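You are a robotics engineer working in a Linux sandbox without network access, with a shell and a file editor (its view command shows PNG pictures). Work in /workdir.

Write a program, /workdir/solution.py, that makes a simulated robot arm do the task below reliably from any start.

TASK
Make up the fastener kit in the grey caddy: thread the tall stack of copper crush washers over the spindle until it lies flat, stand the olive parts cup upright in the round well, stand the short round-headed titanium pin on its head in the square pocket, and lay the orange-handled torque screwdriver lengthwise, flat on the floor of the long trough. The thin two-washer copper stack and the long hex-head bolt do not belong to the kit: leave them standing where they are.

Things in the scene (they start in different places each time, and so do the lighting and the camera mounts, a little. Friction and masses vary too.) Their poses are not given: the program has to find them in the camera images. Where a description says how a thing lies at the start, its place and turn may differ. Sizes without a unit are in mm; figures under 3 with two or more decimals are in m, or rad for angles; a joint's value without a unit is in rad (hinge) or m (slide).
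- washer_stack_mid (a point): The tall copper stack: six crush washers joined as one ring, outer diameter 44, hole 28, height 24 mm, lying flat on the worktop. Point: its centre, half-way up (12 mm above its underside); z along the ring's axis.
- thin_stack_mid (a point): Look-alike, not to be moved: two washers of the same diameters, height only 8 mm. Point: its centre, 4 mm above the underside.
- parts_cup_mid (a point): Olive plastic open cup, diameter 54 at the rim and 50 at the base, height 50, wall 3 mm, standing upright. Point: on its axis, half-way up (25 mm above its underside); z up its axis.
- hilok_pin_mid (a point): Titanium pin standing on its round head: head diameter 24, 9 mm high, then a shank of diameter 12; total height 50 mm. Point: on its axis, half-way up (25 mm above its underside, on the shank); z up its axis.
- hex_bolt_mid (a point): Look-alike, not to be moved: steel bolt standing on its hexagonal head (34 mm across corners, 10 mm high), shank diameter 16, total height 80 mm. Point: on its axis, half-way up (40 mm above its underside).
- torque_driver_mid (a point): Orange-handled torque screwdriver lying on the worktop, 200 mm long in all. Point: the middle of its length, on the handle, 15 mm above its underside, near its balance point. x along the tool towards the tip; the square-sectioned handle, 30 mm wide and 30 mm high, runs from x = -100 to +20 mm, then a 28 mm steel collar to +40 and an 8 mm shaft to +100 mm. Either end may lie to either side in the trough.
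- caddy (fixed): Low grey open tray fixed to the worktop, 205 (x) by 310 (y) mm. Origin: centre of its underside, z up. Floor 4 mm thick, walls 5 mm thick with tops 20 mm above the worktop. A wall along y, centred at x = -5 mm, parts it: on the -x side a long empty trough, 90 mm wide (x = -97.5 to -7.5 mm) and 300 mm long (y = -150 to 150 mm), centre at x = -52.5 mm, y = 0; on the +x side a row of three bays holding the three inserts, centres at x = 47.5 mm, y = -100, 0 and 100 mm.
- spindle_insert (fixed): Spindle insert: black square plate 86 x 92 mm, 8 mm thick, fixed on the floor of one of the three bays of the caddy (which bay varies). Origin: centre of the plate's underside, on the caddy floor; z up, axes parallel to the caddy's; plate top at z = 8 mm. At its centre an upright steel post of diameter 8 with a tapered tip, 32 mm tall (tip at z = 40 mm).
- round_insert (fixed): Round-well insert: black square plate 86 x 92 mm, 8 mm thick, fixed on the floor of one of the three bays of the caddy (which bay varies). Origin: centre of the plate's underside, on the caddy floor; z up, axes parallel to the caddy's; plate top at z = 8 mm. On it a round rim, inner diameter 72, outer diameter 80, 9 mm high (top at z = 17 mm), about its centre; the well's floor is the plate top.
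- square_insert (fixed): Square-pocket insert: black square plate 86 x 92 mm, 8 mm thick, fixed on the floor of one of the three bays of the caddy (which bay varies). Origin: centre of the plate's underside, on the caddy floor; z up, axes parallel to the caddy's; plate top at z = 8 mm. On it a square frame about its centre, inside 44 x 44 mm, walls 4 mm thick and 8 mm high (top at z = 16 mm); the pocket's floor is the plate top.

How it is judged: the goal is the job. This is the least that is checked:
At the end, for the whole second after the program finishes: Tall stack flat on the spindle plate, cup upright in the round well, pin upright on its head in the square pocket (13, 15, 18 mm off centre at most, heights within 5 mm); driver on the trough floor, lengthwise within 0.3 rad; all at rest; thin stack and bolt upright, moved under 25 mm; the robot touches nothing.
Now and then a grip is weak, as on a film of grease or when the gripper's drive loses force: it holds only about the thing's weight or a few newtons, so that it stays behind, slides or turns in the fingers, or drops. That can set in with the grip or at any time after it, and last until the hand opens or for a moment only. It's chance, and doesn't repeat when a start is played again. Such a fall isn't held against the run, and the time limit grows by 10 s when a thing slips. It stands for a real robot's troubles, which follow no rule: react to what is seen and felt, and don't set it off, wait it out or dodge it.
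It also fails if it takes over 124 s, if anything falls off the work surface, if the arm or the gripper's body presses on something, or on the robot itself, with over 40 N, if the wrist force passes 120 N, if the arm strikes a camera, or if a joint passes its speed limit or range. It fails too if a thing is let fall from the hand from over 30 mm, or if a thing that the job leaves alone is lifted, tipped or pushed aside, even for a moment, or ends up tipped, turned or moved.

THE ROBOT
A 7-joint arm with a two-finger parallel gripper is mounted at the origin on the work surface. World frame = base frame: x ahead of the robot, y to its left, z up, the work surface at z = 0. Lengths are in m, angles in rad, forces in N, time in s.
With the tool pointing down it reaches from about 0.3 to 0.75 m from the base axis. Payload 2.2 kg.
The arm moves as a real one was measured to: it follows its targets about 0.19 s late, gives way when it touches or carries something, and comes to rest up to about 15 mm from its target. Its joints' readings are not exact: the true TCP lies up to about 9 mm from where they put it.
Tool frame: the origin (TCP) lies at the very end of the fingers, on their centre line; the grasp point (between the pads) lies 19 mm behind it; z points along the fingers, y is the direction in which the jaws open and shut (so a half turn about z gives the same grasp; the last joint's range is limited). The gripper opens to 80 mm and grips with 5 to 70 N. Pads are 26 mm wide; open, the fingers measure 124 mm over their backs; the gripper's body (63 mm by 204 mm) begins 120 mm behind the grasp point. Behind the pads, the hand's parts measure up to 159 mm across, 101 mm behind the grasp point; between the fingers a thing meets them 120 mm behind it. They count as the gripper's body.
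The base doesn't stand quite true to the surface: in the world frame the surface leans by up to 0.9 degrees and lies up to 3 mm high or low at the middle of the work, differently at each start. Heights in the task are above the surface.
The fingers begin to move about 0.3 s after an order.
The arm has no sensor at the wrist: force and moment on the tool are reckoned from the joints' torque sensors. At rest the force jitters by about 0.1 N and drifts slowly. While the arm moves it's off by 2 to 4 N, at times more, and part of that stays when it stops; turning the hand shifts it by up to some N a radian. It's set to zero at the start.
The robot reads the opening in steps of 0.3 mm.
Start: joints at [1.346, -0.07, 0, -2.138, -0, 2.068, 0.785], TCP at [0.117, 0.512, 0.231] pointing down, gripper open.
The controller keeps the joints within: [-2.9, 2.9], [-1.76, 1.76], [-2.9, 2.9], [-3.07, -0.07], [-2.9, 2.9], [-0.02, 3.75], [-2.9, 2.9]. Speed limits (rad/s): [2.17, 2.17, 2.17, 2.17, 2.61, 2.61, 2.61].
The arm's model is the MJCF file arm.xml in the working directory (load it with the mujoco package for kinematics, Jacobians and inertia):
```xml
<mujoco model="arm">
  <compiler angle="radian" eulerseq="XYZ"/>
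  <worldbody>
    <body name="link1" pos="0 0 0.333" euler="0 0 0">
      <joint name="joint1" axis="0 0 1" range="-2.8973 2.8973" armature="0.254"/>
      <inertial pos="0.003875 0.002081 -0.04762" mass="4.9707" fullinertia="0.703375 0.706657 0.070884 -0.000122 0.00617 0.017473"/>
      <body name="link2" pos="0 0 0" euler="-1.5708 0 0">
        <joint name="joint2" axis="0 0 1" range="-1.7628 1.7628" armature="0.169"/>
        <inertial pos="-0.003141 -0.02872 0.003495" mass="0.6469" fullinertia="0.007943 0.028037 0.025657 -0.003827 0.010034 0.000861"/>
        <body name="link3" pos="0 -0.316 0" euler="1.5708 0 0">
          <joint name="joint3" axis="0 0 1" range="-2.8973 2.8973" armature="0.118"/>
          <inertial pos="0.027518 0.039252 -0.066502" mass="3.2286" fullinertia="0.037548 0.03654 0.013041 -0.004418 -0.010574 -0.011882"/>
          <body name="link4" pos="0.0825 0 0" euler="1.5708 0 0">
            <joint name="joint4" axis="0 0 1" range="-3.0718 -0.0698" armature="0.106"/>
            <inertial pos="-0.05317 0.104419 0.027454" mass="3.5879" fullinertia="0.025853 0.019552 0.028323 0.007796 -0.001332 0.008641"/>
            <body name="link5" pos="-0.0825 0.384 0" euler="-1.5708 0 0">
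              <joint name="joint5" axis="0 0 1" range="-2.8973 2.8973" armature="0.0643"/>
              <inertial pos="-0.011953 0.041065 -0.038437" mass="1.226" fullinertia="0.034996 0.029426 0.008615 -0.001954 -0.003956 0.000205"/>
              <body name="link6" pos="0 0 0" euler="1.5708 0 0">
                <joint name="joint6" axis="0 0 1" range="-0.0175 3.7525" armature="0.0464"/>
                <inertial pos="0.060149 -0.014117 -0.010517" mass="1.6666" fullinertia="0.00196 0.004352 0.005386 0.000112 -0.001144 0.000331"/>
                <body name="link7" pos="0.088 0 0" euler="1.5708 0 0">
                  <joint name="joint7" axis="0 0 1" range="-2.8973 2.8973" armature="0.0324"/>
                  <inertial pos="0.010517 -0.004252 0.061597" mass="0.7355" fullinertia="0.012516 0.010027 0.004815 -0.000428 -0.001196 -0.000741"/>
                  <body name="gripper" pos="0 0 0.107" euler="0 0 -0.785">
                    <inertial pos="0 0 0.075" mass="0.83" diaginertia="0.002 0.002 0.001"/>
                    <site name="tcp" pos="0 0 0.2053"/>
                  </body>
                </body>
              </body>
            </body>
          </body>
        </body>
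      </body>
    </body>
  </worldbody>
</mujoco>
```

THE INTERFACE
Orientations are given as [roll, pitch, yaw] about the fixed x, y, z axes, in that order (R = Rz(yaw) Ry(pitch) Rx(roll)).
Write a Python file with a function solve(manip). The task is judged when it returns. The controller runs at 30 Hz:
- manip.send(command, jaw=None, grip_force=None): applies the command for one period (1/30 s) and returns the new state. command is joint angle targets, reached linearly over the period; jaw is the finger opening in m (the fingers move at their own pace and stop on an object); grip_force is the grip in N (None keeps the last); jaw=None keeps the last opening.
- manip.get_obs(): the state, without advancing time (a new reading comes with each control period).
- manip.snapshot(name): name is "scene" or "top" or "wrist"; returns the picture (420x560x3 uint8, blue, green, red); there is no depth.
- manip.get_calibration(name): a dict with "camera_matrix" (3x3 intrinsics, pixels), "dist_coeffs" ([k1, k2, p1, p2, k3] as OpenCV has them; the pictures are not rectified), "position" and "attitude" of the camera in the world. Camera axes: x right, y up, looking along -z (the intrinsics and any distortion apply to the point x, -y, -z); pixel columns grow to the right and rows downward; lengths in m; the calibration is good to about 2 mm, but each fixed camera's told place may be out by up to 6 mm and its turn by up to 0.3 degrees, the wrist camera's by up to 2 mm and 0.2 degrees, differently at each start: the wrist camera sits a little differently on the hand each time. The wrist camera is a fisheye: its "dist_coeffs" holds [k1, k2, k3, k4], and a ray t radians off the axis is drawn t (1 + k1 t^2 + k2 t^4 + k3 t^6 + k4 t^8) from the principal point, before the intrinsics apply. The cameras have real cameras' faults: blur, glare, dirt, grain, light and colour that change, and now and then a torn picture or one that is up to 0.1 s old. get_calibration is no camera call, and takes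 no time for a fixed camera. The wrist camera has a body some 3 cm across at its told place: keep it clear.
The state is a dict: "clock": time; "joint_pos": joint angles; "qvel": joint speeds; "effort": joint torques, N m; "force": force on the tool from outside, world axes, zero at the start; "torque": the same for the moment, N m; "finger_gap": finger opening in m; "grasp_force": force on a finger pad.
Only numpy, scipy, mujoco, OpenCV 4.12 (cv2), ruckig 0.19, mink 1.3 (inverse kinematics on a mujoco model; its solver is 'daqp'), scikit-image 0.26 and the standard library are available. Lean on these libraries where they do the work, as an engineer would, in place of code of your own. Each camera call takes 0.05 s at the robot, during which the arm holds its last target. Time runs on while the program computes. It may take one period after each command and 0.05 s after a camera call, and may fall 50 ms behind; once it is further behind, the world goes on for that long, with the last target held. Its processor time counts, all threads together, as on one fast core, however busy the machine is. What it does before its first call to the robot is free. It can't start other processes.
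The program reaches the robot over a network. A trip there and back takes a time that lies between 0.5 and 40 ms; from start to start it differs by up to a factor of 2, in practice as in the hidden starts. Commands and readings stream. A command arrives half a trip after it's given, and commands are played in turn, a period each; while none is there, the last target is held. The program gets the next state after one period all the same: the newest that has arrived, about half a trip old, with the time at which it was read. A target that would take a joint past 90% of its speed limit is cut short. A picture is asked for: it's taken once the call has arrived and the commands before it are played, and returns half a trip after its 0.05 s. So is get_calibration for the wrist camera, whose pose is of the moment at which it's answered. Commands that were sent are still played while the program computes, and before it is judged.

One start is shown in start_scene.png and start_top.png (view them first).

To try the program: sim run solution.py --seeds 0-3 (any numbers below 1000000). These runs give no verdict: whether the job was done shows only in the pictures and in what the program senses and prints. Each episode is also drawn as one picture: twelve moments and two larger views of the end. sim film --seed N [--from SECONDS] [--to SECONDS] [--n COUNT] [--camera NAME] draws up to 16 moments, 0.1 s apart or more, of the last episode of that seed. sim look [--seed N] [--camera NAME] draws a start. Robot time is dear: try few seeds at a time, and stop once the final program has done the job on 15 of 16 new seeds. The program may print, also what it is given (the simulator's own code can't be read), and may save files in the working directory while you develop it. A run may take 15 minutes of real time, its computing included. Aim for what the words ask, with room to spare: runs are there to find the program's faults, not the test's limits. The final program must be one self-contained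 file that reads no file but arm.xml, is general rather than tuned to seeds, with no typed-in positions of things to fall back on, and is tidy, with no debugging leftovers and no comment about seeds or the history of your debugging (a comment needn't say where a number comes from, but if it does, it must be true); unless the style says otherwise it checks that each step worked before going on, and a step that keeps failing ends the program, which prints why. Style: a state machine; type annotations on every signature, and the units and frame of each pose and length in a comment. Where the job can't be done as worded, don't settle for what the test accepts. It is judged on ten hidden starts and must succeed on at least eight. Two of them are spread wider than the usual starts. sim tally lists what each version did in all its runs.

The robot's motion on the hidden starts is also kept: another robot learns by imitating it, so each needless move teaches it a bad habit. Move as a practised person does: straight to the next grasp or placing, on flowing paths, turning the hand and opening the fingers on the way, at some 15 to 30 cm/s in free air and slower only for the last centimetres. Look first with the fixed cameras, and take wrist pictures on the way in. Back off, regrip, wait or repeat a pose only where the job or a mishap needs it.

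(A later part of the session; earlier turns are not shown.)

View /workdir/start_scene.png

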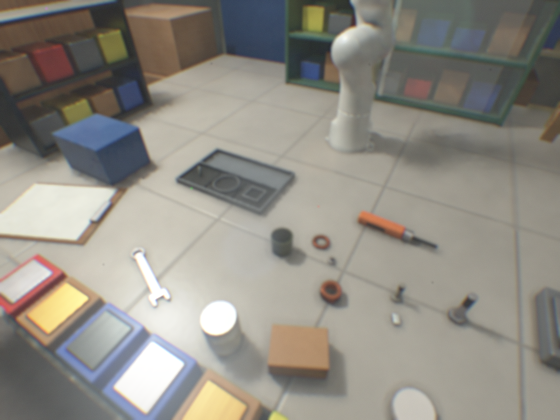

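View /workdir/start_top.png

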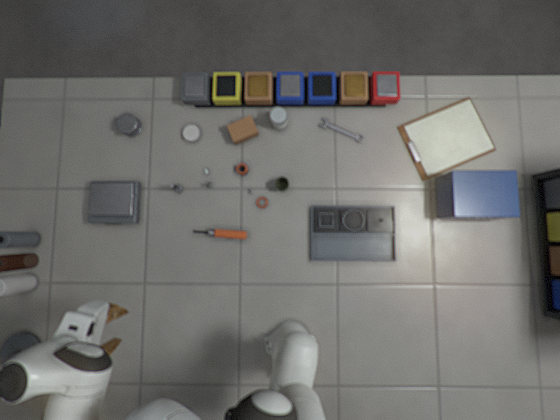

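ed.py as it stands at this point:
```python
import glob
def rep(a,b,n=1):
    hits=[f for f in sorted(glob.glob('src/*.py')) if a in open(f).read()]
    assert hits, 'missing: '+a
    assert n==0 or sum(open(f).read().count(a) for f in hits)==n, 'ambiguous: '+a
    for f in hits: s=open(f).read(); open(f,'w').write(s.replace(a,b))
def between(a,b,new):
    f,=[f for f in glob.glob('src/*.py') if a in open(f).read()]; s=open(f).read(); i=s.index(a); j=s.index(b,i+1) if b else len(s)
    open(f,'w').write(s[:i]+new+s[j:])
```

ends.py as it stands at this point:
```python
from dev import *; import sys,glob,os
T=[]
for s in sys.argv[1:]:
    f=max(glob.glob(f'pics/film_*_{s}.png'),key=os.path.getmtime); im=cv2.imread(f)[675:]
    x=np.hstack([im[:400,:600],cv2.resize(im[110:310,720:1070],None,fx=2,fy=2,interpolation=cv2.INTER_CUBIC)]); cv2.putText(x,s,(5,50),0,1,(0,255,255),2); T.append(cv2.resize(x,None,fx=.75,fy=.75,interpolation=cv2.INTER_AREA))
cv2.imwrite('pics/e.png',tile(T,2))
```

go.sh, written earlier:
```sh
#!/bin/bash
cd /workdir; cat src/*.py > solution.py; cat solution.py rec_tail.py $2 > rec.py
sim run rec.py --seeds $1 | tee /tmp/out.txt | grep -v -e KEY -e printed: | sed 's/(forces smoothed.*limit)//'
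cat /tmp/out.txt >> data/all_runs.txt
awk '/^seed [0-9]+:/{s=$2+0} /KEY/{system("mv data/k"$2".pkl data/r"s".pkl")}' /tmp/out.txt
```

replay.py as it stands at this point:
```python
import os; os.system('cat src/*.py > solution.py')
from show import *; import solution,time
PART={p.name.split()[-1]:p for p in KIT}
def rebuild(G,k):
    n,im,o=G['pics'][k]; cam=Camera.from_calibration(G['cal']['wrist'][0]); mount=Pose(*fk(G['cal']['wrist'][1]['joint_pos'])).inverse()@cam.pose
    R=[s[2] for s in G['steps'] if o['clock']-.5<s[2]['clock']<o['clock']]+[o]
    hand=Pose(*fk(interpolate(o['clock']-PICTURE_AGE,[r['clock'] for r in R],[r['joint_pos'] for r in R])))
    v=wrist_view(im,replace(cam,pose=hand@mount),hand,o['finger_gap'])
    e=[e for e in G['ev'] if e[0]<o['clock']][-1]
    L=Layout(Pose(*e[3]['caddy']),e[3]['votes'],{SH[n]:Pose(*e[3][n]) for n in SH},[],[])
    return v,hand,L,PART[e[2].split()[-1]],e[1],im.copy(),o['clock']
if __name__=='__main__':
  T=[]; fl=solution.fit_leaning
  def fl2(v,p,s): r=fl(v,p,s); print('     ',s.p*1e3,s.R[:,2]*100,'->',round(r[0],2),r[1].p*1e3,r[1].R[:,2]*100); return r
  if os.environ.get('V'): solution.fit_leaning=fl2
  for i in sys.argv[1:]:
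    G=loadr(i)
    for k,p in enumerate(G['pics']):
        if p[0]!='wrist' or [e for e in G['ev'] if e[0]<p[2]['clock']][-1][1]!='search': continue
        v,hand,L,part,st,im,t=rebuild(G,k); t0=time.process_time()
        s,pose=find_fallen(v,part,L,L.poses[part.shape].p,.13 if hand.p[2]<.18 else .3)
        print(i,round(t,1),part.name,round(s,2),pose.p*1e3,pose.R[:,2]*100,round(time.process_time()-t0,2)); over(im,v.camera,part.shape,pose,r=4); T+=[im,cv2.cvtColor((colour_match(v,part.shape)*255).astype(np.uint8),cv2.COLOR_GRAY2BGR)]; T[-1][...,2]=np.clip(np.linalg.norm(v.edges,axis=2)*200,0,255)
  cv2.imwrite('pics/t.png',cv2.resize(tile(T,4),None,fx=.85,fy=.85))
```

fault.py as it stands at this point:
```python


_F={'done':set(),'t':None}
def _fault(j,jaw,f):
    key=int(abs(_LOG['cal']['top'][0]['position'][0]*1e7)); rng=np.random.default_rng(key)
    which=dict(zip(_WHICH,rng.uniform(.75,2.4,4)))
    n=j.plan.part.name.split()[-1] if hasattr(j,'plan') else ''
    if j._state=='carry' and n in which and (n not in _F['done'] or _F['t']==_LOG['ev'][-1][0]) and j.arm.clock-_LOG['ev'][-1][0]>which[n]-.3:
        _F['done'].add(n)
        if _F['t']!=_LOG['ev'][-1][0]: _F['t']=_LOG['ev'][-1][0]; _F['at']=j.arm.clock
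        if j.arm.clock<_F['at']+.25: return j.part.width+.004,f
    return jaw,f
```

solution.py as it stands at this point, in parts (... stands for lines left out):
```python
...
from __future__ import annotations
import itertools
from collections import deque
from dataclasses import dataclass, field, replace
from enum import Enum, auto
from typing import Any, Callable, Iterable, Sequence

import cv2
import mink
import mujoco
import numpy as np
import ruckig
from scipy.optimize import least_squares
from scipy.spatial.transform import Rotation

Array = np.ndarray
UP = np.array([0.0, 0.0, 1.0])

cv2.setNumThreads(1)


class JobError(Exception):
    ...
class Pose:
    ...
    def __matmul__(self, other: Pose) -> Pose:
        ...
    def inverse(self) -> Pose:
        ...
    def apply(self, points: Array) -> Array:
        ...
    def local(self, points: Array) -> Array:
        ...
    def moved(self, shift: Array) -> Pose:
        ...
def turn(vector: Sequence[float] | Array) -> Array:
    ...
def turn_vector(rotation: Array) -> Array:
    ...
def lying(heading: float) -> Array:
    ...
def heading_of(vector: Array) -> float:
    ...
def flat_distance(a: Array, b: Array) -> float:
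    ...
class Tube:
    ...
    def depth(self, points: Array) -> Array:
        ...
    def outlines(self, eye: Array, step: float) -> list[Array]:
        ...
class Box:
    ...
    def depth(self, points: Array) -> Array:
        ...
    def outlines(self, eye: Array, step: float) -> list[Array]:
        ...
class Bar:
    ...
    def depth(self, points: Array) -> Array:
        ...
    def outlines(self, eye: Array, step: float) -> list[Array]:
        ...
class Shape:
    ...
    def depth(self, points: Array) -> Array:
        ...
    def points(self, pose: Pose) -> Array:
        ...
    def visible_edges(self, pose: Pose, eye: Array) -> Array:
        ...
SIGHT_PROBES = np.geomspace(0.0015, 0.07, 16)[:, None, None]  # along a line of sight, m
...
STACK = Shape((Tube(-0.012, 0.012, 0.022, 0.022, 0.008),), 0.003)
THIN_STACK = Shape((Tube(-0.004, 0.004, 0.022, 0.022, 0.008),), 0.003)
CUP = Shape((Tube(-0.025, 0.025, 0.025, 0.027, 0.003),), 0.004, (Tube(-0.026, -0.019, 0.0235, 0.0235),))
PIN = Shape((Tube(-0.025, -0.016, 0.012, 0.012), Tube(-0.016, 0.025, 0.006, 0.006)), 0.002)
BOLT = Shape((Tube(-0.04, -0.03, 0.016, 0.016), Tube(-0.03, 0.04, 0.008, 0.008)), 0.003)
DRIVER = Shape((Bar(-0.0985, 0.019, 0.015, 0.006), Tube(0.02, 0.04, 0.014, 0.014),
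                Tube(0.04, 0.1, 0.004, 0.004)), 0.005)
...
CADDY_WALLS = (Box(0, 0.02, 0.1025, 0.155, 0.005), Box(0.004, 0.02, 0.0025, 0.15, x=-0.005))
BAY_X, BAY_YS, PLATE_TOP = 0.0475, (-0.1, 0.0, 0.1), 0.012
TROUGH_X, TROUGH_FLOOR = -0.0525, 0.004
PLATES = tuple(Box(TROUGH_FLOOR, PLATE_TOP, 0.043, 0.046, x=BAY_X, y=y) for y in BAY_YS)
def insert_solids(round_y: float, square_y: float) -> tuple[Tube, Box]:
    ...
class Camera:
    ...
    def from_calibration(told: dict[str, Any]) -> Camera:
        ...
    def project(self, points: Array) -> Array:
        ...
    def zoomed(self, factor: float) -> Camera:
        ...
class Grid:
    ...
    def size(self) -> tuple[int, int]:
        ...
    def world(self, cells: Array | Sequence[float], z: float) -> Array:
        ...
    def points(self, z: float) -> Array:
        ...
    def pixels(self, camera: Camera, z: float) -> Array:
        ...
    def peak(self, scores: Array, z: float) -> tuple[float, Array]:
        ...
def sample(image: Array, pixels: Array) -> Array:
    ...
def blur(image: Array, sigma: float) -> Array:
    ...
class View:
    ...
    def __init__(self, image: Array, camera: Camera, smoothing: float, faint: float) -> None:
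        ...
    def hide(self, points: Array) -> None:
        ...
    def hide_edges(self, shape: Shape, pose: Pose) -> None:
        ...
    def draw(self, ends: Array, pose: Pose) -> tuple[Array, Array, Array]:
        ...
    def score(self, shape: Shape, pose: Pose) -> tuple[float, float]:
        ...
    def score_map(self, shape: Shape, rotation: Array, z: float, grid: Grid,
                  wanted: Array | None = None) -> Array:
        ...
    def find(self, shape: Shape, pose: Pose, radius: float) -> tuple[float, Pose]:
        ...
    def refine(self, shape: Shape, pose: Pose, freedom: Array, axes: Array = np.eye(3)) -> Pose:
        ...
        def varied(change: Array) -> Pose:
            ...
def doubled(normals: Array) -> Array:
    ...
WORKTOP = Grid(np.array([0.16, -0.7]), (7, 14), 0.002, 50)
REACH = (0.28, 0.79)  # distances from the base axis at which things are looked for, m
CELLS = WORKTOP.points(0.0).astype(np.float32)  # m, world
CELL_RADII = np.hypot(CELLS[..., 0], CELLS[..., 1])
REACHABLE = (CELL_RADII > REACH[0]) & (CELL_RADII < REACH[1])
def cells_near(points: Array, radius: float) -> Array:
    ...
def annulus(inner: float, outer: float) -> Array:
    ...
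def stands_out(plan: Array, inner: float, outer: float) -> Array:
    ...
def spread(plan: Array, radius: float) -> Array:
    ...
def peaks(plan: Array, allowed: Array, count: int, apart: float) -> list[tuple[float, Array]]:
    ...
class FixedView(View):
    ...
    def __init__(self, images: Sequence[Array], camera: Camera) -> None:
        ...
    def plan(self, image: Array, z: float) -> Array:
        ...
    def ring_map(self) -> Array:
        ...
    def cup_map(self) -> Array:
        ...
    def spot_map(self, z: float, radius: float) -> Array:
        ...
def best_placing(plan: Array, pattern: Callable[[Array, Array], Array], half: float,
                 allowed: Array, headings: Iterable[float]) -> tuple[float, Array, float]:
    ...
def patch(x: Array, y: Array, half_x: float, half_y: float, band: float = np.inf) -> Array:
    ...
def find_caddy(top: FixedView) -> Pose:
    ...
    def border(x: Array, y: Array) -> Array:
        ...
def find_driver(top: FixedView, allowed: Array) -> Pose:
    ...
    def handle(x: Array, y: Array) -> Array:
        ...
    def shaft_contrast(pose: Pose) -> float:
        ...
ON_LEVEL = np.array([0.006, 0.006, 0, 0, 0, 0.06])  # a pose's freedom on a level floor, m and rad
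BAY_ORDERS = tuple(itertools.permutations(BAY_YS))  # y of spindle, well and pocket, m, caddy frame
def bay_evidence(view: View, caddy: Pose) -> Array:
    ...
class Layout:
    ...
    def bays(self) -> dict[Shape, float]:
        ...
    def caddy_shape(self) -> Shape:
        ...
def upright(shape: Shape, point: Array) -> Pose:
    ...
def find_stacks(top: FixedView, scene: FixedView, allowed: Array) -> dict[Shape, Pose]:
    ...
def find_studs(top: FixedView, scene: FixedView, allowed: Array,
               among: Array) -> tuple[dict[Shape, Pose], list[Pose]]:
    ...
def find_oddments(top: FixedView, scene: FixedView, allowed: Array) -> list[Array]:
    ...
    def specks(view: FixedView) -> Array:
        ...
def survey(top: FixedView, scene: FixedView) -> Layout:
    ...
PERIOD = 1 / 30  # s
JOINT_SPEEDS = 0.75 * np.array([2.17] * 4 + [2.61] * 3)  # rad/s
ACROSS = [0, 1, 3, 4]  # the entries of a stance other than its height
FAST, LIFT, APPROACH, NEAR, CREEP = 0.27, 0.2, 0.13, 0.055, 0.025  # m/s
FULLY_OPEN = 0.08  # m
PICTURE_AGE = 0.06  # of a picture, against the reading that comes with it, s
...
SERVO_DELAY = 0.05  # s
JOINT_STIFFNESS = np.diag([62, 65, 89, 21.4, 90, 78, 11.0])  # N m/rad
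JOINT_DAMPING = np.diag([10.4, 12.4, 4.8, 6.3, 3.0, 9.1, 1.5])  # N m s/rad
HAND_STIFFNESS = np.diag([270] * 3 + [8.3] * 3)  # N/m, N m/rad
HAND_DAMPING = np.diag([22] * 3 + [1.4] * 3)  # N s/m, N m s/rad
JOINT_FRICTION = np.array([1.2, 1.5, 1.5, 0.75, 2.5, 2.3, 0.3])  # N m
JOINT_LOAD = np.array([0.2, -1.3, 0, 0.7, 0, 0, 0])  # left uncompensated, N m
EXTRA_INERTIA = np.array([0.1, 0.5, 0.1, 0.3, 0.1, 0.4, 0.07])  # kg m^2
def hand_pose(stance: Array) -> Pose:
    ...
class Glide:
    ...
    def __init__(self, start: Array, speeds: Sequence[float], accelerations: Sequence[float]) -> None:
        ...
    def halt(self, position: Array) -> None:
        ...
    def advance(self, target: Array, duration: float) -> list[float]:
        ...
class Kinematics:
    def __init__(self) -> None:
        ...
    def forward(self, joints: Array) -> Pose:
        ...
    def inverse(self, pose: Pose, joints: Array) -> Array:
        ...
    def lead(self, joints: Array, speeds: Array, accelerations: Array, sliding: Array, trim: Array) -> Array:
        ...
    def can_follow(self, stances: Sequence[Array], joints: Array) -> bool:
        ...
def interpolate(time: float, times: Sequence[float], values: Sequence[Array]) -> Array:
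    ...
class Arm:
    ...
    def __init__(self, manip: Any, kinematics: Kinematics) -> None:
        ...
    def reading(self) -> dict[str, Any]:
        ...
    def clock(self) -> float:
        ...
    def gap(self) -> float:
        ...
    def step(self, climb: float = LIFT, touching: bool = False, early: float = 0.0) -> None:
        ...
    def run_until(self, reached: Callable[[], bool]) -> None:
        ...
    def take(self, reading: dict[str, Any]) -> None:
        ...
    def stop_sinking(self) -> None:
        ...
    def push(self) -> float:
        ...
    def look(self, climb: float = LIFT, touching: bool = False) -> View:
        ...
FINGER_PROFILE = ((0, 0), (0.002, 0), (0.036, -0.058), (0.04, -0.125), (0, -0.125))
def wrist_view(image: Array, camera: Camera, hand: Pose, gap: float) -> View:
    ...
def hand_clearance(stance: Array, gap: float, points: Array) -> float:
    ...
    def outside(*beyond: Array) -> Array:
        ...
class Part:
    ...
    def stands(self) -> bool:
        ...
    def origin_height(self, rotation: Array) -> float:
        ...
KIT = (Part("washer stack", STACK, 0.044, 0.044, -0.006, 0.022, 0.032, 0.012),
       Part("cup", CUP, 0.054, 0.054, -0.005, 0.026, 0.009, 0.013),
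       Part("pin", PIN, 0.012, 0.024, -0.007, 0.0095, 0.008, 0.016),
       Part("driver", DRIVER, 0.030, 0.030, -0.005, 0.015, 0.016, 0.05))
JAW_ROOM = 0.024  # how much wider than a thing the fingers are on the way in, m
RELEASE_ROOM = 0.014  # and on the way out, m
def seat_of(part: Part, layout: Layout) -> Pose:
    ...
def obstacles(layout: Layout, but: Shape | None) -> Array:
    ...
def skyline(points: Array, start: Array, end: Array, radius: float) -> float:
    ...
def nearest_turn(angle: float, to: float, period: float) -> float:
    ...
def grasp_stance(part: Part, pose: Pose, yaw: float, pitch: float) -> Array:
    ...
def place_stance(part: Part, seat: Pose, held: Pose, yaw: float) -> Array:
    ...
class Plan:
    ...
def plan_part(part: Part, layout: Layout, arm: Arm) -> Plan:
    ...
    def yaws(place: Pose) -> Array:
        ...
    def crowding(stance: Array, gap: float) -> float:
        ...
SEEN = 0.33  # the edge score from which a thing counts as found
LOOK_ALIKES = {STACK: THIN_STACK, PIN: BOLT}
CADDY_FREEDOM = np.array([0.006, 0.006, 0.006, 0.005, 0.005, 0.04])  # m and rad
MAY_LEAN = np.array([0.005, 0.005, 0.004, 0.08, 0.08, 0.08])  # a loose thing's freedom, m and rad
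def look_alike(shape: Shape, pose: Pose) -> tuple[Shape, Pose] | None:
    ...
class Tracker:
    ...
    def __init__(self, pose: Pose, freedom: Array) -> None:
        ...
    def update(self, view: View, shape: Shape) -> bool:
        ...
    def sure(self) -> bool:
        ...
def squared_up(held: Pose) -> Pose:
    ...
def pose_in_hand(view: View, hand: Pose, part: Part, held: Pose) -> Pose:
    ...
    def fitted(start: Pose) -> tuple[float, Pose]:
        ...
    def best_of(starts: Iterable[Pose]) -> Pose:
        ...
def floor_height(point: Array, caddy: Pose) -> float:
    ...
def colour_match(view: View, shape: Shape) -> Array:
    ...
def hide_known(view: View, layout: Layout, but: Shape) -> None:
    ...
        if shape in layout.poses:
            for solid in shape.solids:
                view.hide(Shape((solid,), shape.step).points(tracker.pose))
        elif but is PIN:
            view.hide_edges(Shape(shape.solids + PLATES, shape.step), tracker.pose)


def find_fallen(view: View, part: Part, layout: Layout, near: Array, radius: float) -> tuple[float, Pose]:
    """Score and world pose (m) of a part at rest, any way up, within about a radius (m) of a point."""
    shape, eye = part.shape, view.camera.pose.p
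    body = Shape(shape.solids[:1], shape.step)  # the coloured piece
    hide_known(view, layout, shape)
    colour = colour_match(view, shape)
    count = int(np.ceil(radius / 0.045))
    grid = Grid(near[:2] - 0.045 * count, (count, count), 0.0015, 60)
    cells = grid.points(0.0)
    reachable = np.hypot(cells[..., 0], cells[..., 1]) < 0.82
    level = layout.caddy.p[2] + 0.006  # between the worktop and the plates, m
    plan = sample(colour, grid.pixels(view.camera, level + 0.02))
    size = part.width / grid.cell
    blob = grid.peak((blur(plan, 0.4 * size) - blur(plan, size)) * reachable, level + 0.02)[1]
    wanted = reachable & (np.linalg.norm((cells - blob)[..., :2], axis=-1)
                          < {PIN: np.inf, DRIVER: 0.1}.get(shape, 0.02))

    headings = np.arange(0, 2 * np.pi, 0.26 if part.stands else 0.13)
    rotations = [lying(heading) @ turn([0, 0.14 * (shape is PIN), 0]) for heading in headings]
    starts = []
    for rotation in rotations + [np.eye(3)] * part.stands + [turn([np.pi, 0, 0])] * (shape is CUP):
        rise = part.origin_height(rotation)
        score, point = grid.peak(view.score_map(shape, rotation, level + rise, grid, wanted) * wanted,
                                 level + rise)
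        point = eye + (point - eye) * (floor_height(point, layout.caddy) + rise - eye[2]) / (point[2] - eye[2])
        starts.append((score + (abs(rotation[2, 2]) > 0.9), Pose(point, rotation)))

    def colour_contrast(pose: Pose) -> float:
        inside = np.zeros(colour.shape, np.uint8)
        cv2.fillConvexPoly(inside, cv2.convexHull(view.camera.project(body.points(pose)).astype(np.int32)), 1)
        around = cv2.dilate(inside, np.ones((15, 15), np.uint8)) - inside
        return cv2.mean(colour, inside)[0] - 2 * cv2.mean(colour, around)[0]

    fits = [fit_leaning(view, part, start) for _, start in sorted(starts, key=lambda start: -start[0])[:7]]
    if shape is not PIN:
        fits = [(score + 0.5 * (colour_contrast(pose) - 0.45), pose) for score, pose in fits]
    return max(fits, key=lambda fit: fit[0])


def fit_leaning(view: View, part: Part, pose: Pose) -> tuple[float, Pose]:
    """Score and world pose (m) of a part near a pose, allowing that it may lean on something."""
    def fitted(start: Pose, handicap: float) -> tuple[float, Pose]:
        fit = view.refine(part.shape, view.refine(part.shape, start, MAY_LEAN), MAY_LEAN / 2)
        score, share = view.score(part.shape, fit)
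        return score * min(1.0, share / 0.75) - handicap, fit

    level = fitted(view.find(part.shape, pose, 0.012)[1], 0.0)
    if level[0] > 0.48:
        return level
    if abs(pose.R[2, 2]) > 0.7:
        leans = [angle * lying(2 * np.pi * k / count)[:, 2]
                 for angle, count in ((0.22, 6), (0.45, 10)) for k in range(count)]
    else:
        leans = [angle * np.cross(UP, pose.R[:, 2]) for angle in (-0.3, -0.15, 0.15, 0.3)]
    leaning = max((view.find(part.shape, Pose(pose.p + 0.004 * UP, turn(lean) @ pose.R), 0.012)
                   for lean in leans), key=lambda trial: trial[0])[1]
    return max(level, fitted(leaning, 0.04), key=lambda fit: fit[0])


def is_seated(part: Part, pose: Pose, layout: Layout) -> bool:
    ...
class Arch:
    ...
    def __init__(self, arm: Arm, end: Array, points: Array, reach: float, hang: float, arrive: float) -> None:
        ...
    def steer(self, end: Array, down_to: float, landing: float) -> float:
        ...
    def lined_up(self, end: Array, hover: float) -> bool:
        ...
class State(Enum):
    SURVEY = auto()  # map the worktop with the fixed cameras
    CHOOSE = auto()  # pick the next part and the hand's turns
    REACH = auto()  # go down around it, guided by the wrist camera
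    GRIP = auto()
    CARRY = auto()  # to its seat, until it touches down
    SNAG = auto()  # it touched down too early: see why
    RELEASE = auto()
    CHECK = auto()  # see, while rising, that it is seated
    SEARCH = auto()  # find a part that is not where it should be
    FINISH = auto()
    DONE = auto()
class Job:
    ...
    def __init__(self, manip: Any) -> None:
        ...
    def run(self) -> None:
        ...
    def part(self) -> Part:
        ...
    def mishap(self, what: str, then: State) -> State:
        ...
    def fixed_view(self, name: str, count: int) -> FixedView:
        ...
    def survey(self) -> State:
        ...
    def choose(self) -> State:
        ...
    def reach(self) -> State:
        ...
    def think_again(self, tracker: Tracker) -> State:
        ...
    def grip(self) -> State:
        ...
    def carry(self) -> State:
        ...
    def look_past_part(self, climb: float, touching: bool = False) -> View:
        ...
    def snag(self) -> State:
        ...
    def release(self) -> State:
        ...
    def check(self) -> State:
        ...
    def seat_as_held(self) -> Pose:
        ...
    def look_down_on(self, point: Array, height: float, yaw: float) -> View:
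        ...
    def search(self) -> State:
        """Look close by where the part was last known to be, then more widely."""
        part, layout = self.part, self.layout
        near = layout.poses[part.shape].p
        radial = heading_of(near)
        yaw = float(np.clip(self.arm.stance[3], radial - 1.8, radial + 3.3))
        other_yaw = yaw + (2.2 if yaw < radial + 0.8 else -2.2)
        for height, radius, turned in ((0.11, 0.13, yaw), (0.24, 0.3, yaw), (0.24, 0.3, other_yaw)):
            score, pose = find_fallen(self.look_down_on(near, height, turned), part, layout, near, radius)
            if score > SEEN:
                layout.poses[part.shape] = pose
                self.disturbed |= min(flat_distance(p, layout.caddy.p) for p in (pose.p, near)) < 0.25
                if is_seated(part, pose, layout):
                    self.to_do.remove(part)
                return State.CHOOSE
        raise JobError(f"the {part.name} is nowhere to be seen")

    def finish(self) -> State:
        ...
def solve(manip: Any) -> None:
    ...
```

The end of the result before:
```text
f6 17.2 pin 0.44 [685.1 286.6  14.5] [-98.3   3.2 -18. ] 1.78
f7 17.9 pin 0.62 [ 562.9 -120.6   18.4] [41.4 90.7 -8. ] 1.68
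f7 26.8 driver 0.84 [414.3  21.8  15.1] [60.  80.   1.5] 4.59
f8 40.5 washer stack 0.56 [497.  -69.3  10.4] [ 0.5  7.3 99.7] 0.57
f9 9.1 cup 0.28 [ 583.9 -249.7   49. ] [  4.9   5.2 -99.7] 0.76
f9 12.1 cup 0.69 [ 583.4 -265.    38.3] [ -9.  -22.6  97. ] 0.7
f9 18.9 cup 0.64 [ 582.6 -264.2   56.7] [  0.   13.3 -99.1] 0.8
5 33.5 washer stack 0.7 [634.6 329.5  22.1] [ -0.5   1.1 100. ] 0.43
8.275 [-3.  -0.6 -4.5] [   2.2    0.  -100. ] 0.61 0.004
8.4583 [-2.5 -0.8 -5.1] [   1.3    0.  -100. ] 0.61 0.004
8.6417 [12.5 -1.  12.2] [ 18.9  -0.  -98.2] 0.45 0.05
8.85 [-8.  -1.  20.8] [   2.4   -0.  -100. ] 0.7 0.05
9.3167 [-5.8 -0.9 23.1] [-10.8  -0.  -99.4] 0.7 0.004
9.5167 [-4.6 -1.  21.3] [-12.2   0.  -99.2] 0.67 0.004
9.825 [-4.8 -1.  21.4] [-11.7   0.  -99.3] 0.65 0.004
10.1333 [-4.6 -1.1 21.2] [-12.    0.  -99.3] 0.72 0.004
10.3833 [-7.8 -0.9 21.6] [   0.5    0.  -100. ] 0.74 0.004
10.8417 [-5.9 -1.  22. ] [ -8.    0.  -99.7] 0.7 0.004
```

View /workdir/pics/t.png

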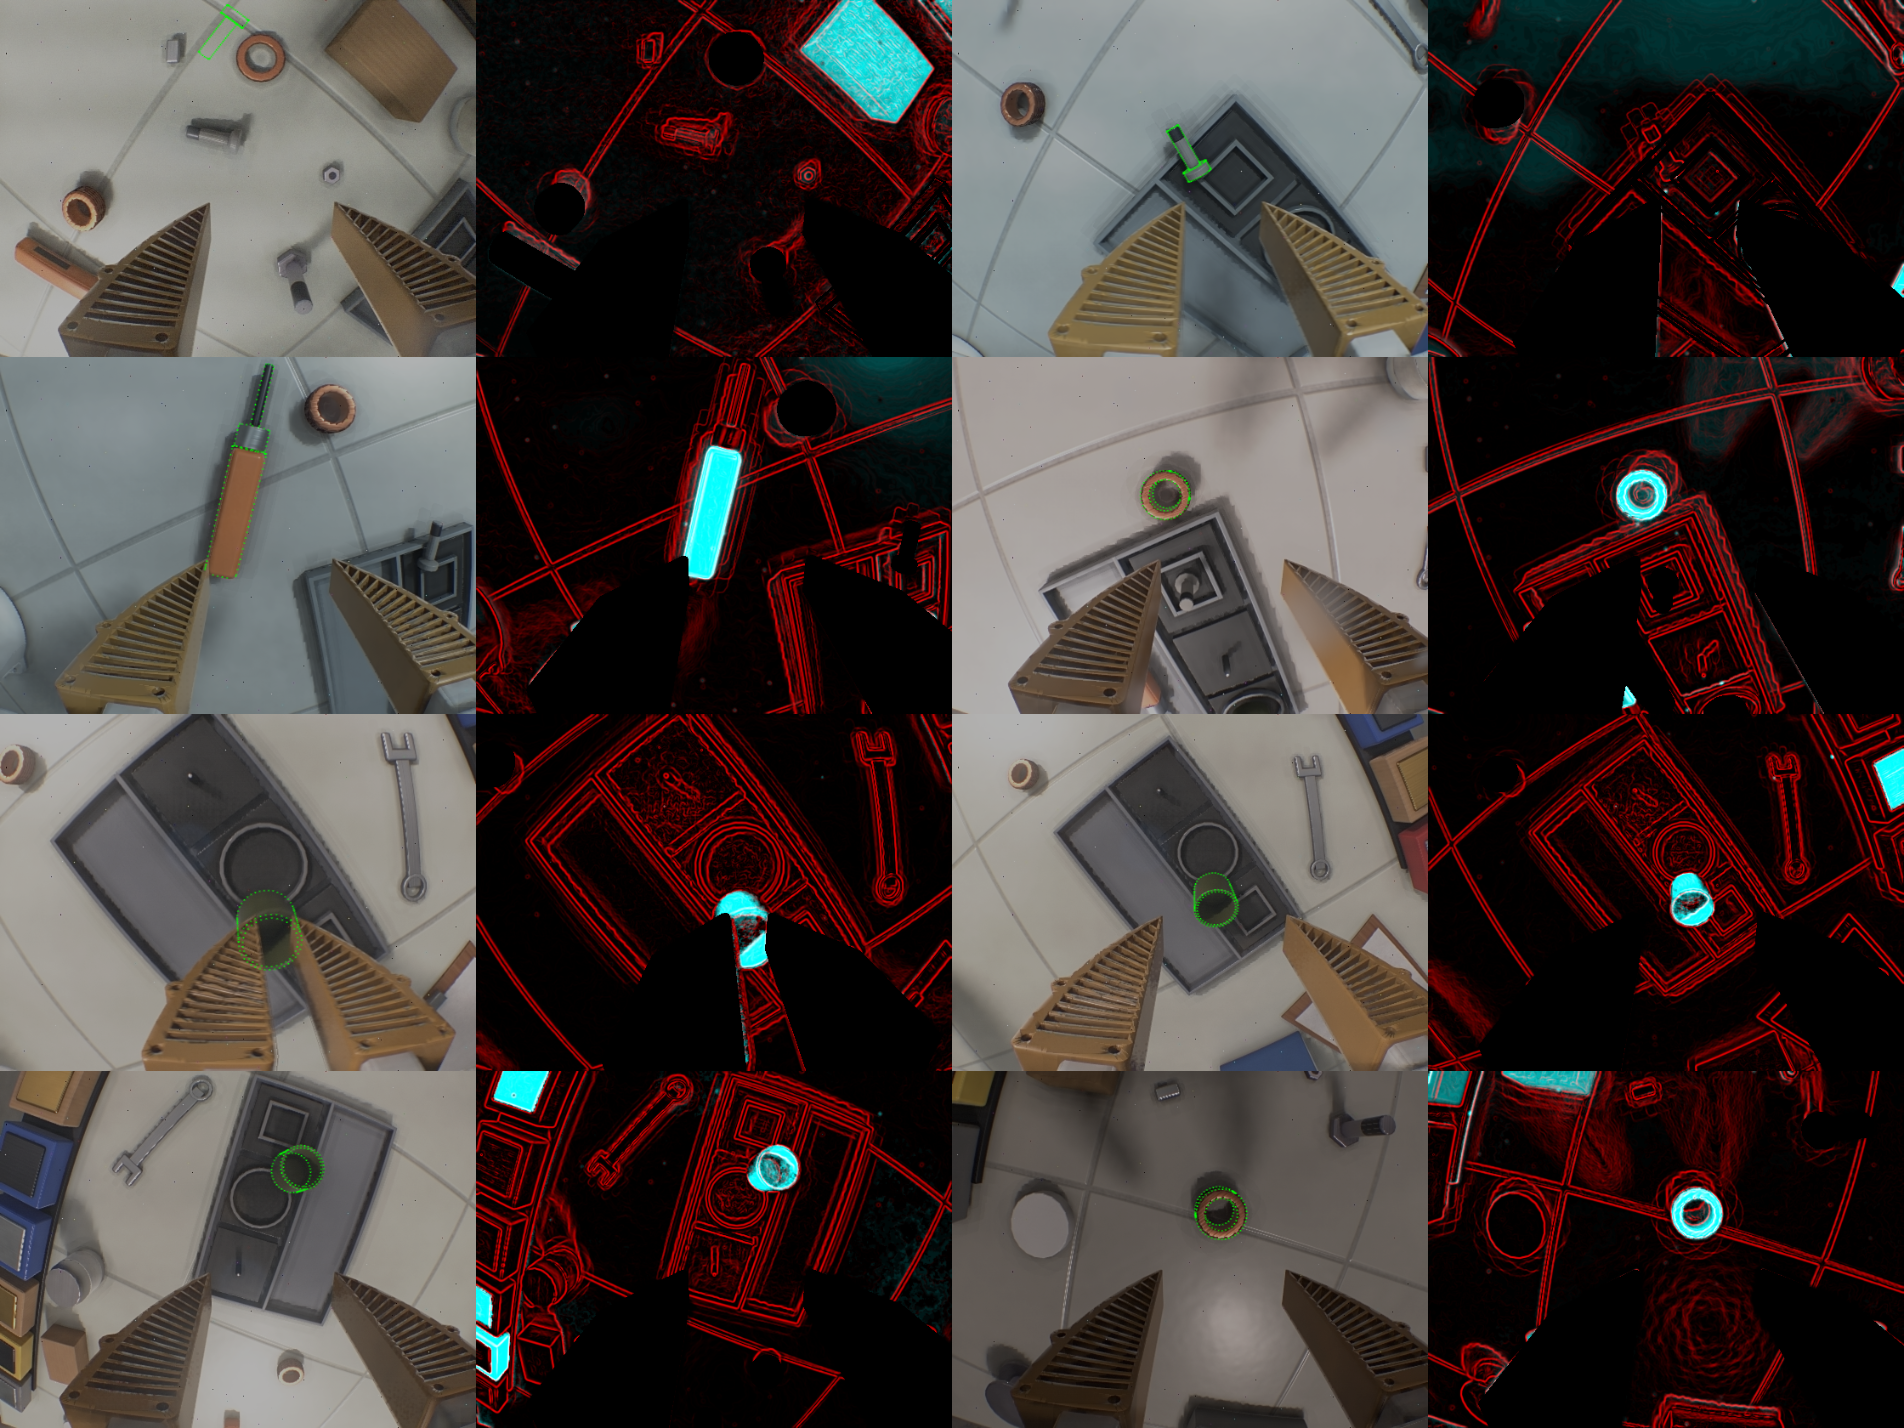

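```bash
cd /workdir; python - <<'E'
from ed import *
between("def find_fallen","def fit_leaning",'''def resting(view: View, part: Part, point: Array, rotation: Array, caddy: Pose) -> Pose:
    """The part's world pose (m) on the floor, if its origin is seen in line with a world point."""
    eye = view.camera.pose.p
    z = floor_height(point, caddy) + part.origin_height(rotation)
    return Pose(eye + (point - eye) * (z - eye[2]) / (point[2] - eye[2]), rotation)


def pin_fits(view: View, part: Part, caddy: Pose, grid: Grid, wanted: Array) -> list[tuple[float, Pose]]:
    """Scored world poses (m) for the pin in the wanted cells: by its edges and its dark thread."""
    shade = blur(view.tones.mean(2), 2.0)

    def thread(pixels: Array, pose: Pose) -> Array:
        """How much darker than the shank the thread is, with the origin drawn at the pixels."""
        origin, shank, band = view.camera.project(pose.apply(np.outer([0, -0.002, 0.018], UP)))
        contrast = sample(shade, pixels + (shank - origin)) - sample(shade, pixels + (band - origin))
        return 0.6 * np.clip(contrast, -0.1, 0.3) - 0.1

    starts = []
    slope = turn([0, 0.14, 0])  # it lies on its head's rim and its tip
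    for rotation in [np.eye(3)] + [lying(heading) @ slope for heading in np.arange(0, 2 * np.pi, 0.2)]:
        z = caddy.p[2] + PLATE_TOP / 2 + part.origin_height(rotation)
        middle = Pose(grid.world(np.array(grid.size) / 2, z), rotation)
        scores = view.score_map(PIN, rotation, z, grid, wanted) + thread(grid.pixels(view.camera, z), middle)
        score, point = grid.peak(scores * wanted, z)
        starts.append((score, resting(view, part, point, rotation, caddy)))
    starts[1:] = sorted(starts[1:], key=lambda start: -start[0])[:6]
    fits = [fit_leaning(view, part, start) for _, start in starts]
    return [(score + thread(view.camera.project(pose.p[None, None]), pose).item(), pose) for score, pose in fits]


def coloured_fits(view: View, part: Part, caddy: Pose, grid: Grid, wanted: Array) -> list[tuple[float, Pose]]:
    """Scored world poses (m) for a coloured part in the wanted cells: by colour, then by edges."""
    shape = part.shape
    body = shape.solids[0]  # the coloured piece
    colour = colour_match(view, shape)

    def colour_contrast(pose: Pose) -> float:
        inside = np.zeros(colour.shape, np.uint8)
        outline = view.camera.project(Shape((body,), shape.step).points(pose))
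        cv2.fillConvexPoly(inside, cv2.convexHull(np.rint(outline).astype(np.int32)), 1)
        around = cv2.dilate(inside, np.ones((15, 15), np.uint8)) - inside
        return cv2.mean(colour, inside)[0] - 2 * cv2.mean(colour, around)[0]

    z = caddy.p[2] + PLATE_TOP / 2 + part.lying_height
    plan = sample(colour, grid.pixels(view.camera, z))
    size = np.sqrt(part.width * (body.z1 - body.z0)) / grid.cell
    blobs = (blur(plan, 0.5 * size) - 1.5 * blur(plan, size)) * wanted
    ends_up = [np.eye(3)] * part.stands + [turn([np.pi, 0, 0])] * (shape is CUP)
    rotations = ends_up + [lying(heading) for heading in np.arange(0, 2 * np.pi, 0.2 if part.stands else 0.13)]
    fits = []
    for cell in peak_local_max(blobs, round(size), 0.02, 0.5, exclude_border=False, num_peaks=2):
        starts = [view.find(shape, resting(view, part, grid.world(cell, z) - R[:, 2] * (body.z0 + body.z1) / 2,
                                           R, caddy), 0.02) for R in rotations]
        starts[len(ends_up):] = sorted(starts[len(ends_up):], key=lambda start: -start[0])[:5]
        fits += [fit_leaning(view, part, start) for _, start in starts]
    return [(score + 0.5 * (colour_contrast(pose) - 0.45) - 0.12 * (pose.R[2, 2] < -0.7), pose)
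            for score, pose in fits]


def find_fallen(view: View, part: Part, layout: Layout, near: Array, radius: float) -> Pose | None:
    """World pose (m) of a part at rest, any way up, if it shows within about a radius (m) of a point."""
    hide_known(view, layout, part.shape)
    count = int(np.ceil(radius / 0.05))
    grid = Grid(near[:2] - 0.049 * count, (count, count), 0.0014, 70)
    wanted = np.linalg.norm(grid.points(0.0), axis=-1) < REACH[1] + 0.03
    fits = (pin_fits if part.shape is PIN else coloured_fits)(view, part, layout.caddy, grid, wanted)
    score, pose = max(fits, key=lambda fit: fit[0], default=(0.0, None))
    return pose if score > 0.4 else None


''')
rep("from scipy.optimize import least_squares\n","");rep("import Rotation\n","import Rotation\nfrom skimage.feature import peak_local_max\n")
rep('''score, pose = find_fallen(self.look_down_on(near, height, turned), part, layout, near, radius)
            if score > SEEN:
''','''pose = find_fallen(self.look_down_on(near, height, turned), part, layout, near, radius)
            if pose and pose.R[2, 2] > -0.7:
''')
rep('''f"the {part.name} is nowhere to be seen"''','''f"the {part.name} is " + ("upside down" if pose else "nowhere to be seen")''')
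s=open('replay.py').read()
s=s.replace("  for i in sys.argv[1:]:","""  last=[]
  for nm in ('pin_fits','coloured_fits'):
    def w(*a,f=getattr(solution,nm)): last[:]=f(*a); return last
    setattr(solution,nm,w)
  for i in sys.argv[1:]:""").replace("s,pose=find_fallen","find_fallen").replace("        print(i,round","        last.sort(key=lambda x:-x[0]); s,pose=last[0] if last else (0,L.poses[part.shape]); print('      ',*[f'{a:.2f} {b.p*1e3} {b.R[:,2]*10}' for a,b in last[1:4]])\n        print(i,round")
open('replay.py','w').write(s)
E
python replay.py f6 f7 f8 f9 5; sed -i 's/+.25: return j.part.width+.004/+.4: return j.part.widest+.002/' fault.py f1.py f2.py;  ./go.sh 6-7 f1.py; ./go.sh 9-10 f2.py; python ends.py 6 7 9 10
```

View /workdir/pics/e.png

```text
       0.34 [634.9 112.5  20.7] [-4.7 -8.  -3.7] 0.34 [611.2 235.4  18.7] [-4.3  8.7 -2.3] 0.23 [734.8 210.8  17.7] [ 9.6 -0.5 -2.6]
f6 17.2 pin 0.38 [618.3 234.6  15.6] [-56.3  82.6  -3.8] 2.35
       0.68 [ 563.1 -120.4   19.4] [ 4.1  9.1 -0.8] 0.39 [ 521.9 -120.5   19.7] [-1.5 -9.9  0.8] 0.24 [ 518.5 -120.4   15.3] [ -0.1 -10.    0.3]
f7 17.9 pin 0.69 [ 562.9 -120.7   18.3] [41.4 90.7 -8. ] 2.27
       0.65 [367.9 -41.4  16.8] [-6.  -8.  -0.2] 0.60 [367.2 -41.2  16.7] [-6. -8.  0.] 0.53 [410.6  24.2  18.7] [5.6 8.3 0.3]
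f7 26.8 driver 0.86 [414.3  21.8  15. ] [60.  80.   1.5] 0.58
       0.23 [493.4 -60.2  27.2] [ 5.9 -8.1 -0.5] 0.18 [497.  -58.2  34.2] [ 6.1 -7.9 -0.6] 0.09 [504.3 -52.9  38.1] [-6.   8.   0.6]
f8 40.5 washer stack 0.58 [497.  -69.3  10.2] [ 0.7  7.2 99.7] 0.38
       0.28 [ 583.4 -248.9   46.6] [-0.2 -0.8 10. ] 0.24 [ 592.1 -275.7   31.9] [-9.3  3.7 -0.1] 0.16 [ 584.7 -246.7   56.1] [  0.2  -0.2 -10. ]
f9 9.1 cup 0.28 [ 594.8 -268.8   36.2] [-93.6  35.3  -0.5] 0.51
       0.50 [ 583.9 -263.5   50.1] [ 0.6  1.  -9.9] 0.29 [ 580.5 -271.    44.2] [-9.1  4.2  0.1] 0.29 [ 582.8 -255.6   46.7] [-9.8  1.7  0.9]
f9 12.1 cup 0.7 [ 583.4 -265.    38.4] [ -9.3 -22.6  97. ] 0.3
       0.53 [ 573.5 -271.    28. ] [1.3 0.6 9.9] 0.31 [ 576.8 -259.8   36.1] [-2.  -9.7  1.4] 0.26 [ 574.8 -269.9   38.5] [-2.2  9.8  0.3]
f9 18.9 cup 0.54 [ 582.9 -264.    58.4] [  0.3  13.2 -99.1] 0.31
       0.41 [814.8 240.2  23.1] [-3.  -9.5 -0. ] 0.35 [772.2 238.6  26.5] [ 0.1  9.9 -1.6] 0.32 [773.3 240.9  23. ] [  0.1 -10.   -0.1]
5 33.5 washer stack 0.71 [634.6 329.4  22. ] [  0.    0.2 100. ] 0.5
seed 6: ran (20.41 s, 2.49 s of it while the program computed)
  peaks : {'wrist_N': 7.42, 'joint_speed': 0.28}
    16.2 s: the pin slipped from the fingers
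    Stopped: the pin lies where the hand cannot right it.
seed 7: ran (77.58 s, 4.1 s of it while the program computed)
  peaks : {'wrist_N': 11.59, 'joint_speed': 0.67}
    16.5 s: the pin slipped from the fingers
    25.2 s: the driver slipped from the fingers
    43.8 s: the pin could not be lined up with
    53.8 s: the pin touched down too early
    The kit is complete.
seed 6 drawn, picture: /workdir/pics/film_31_6.png
seed 7 drawn, picture: /workdir/pics/film_31_7.png
2 run
seed 9: ran (53.77 s, 6.09 s of it while the program computed)
  peaks : {'wrist_N': 10.3, 'joint_speed': 0.62}
    8.0 s: the cup slipped from the fingers
    14.5 s: the pin slipped from the fingers
    37.6 s: the pin is not where it was thought to be
    43.9 s: the pin was not gripped: the fingers closed to 3 mm
    49.6 s: the pin was not gripped: the fingers closed to 3 mm
    Stopped: the pin lies where the hand cannot right it.
seed 10: ran (42.24 s, 1.26 s of it while the program computed)
  peaks : {'wrist_N': 8.82, 'joint_speed': 0.42}
    30.8 s: the washer stack slipped from the fingers
    The kit is complete.
seed 9 drawn, picture: /workdir/pics/film_33_9.png
seed 10 drawn, picture: /workdir/pics/film_33_10.png
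2 run
```

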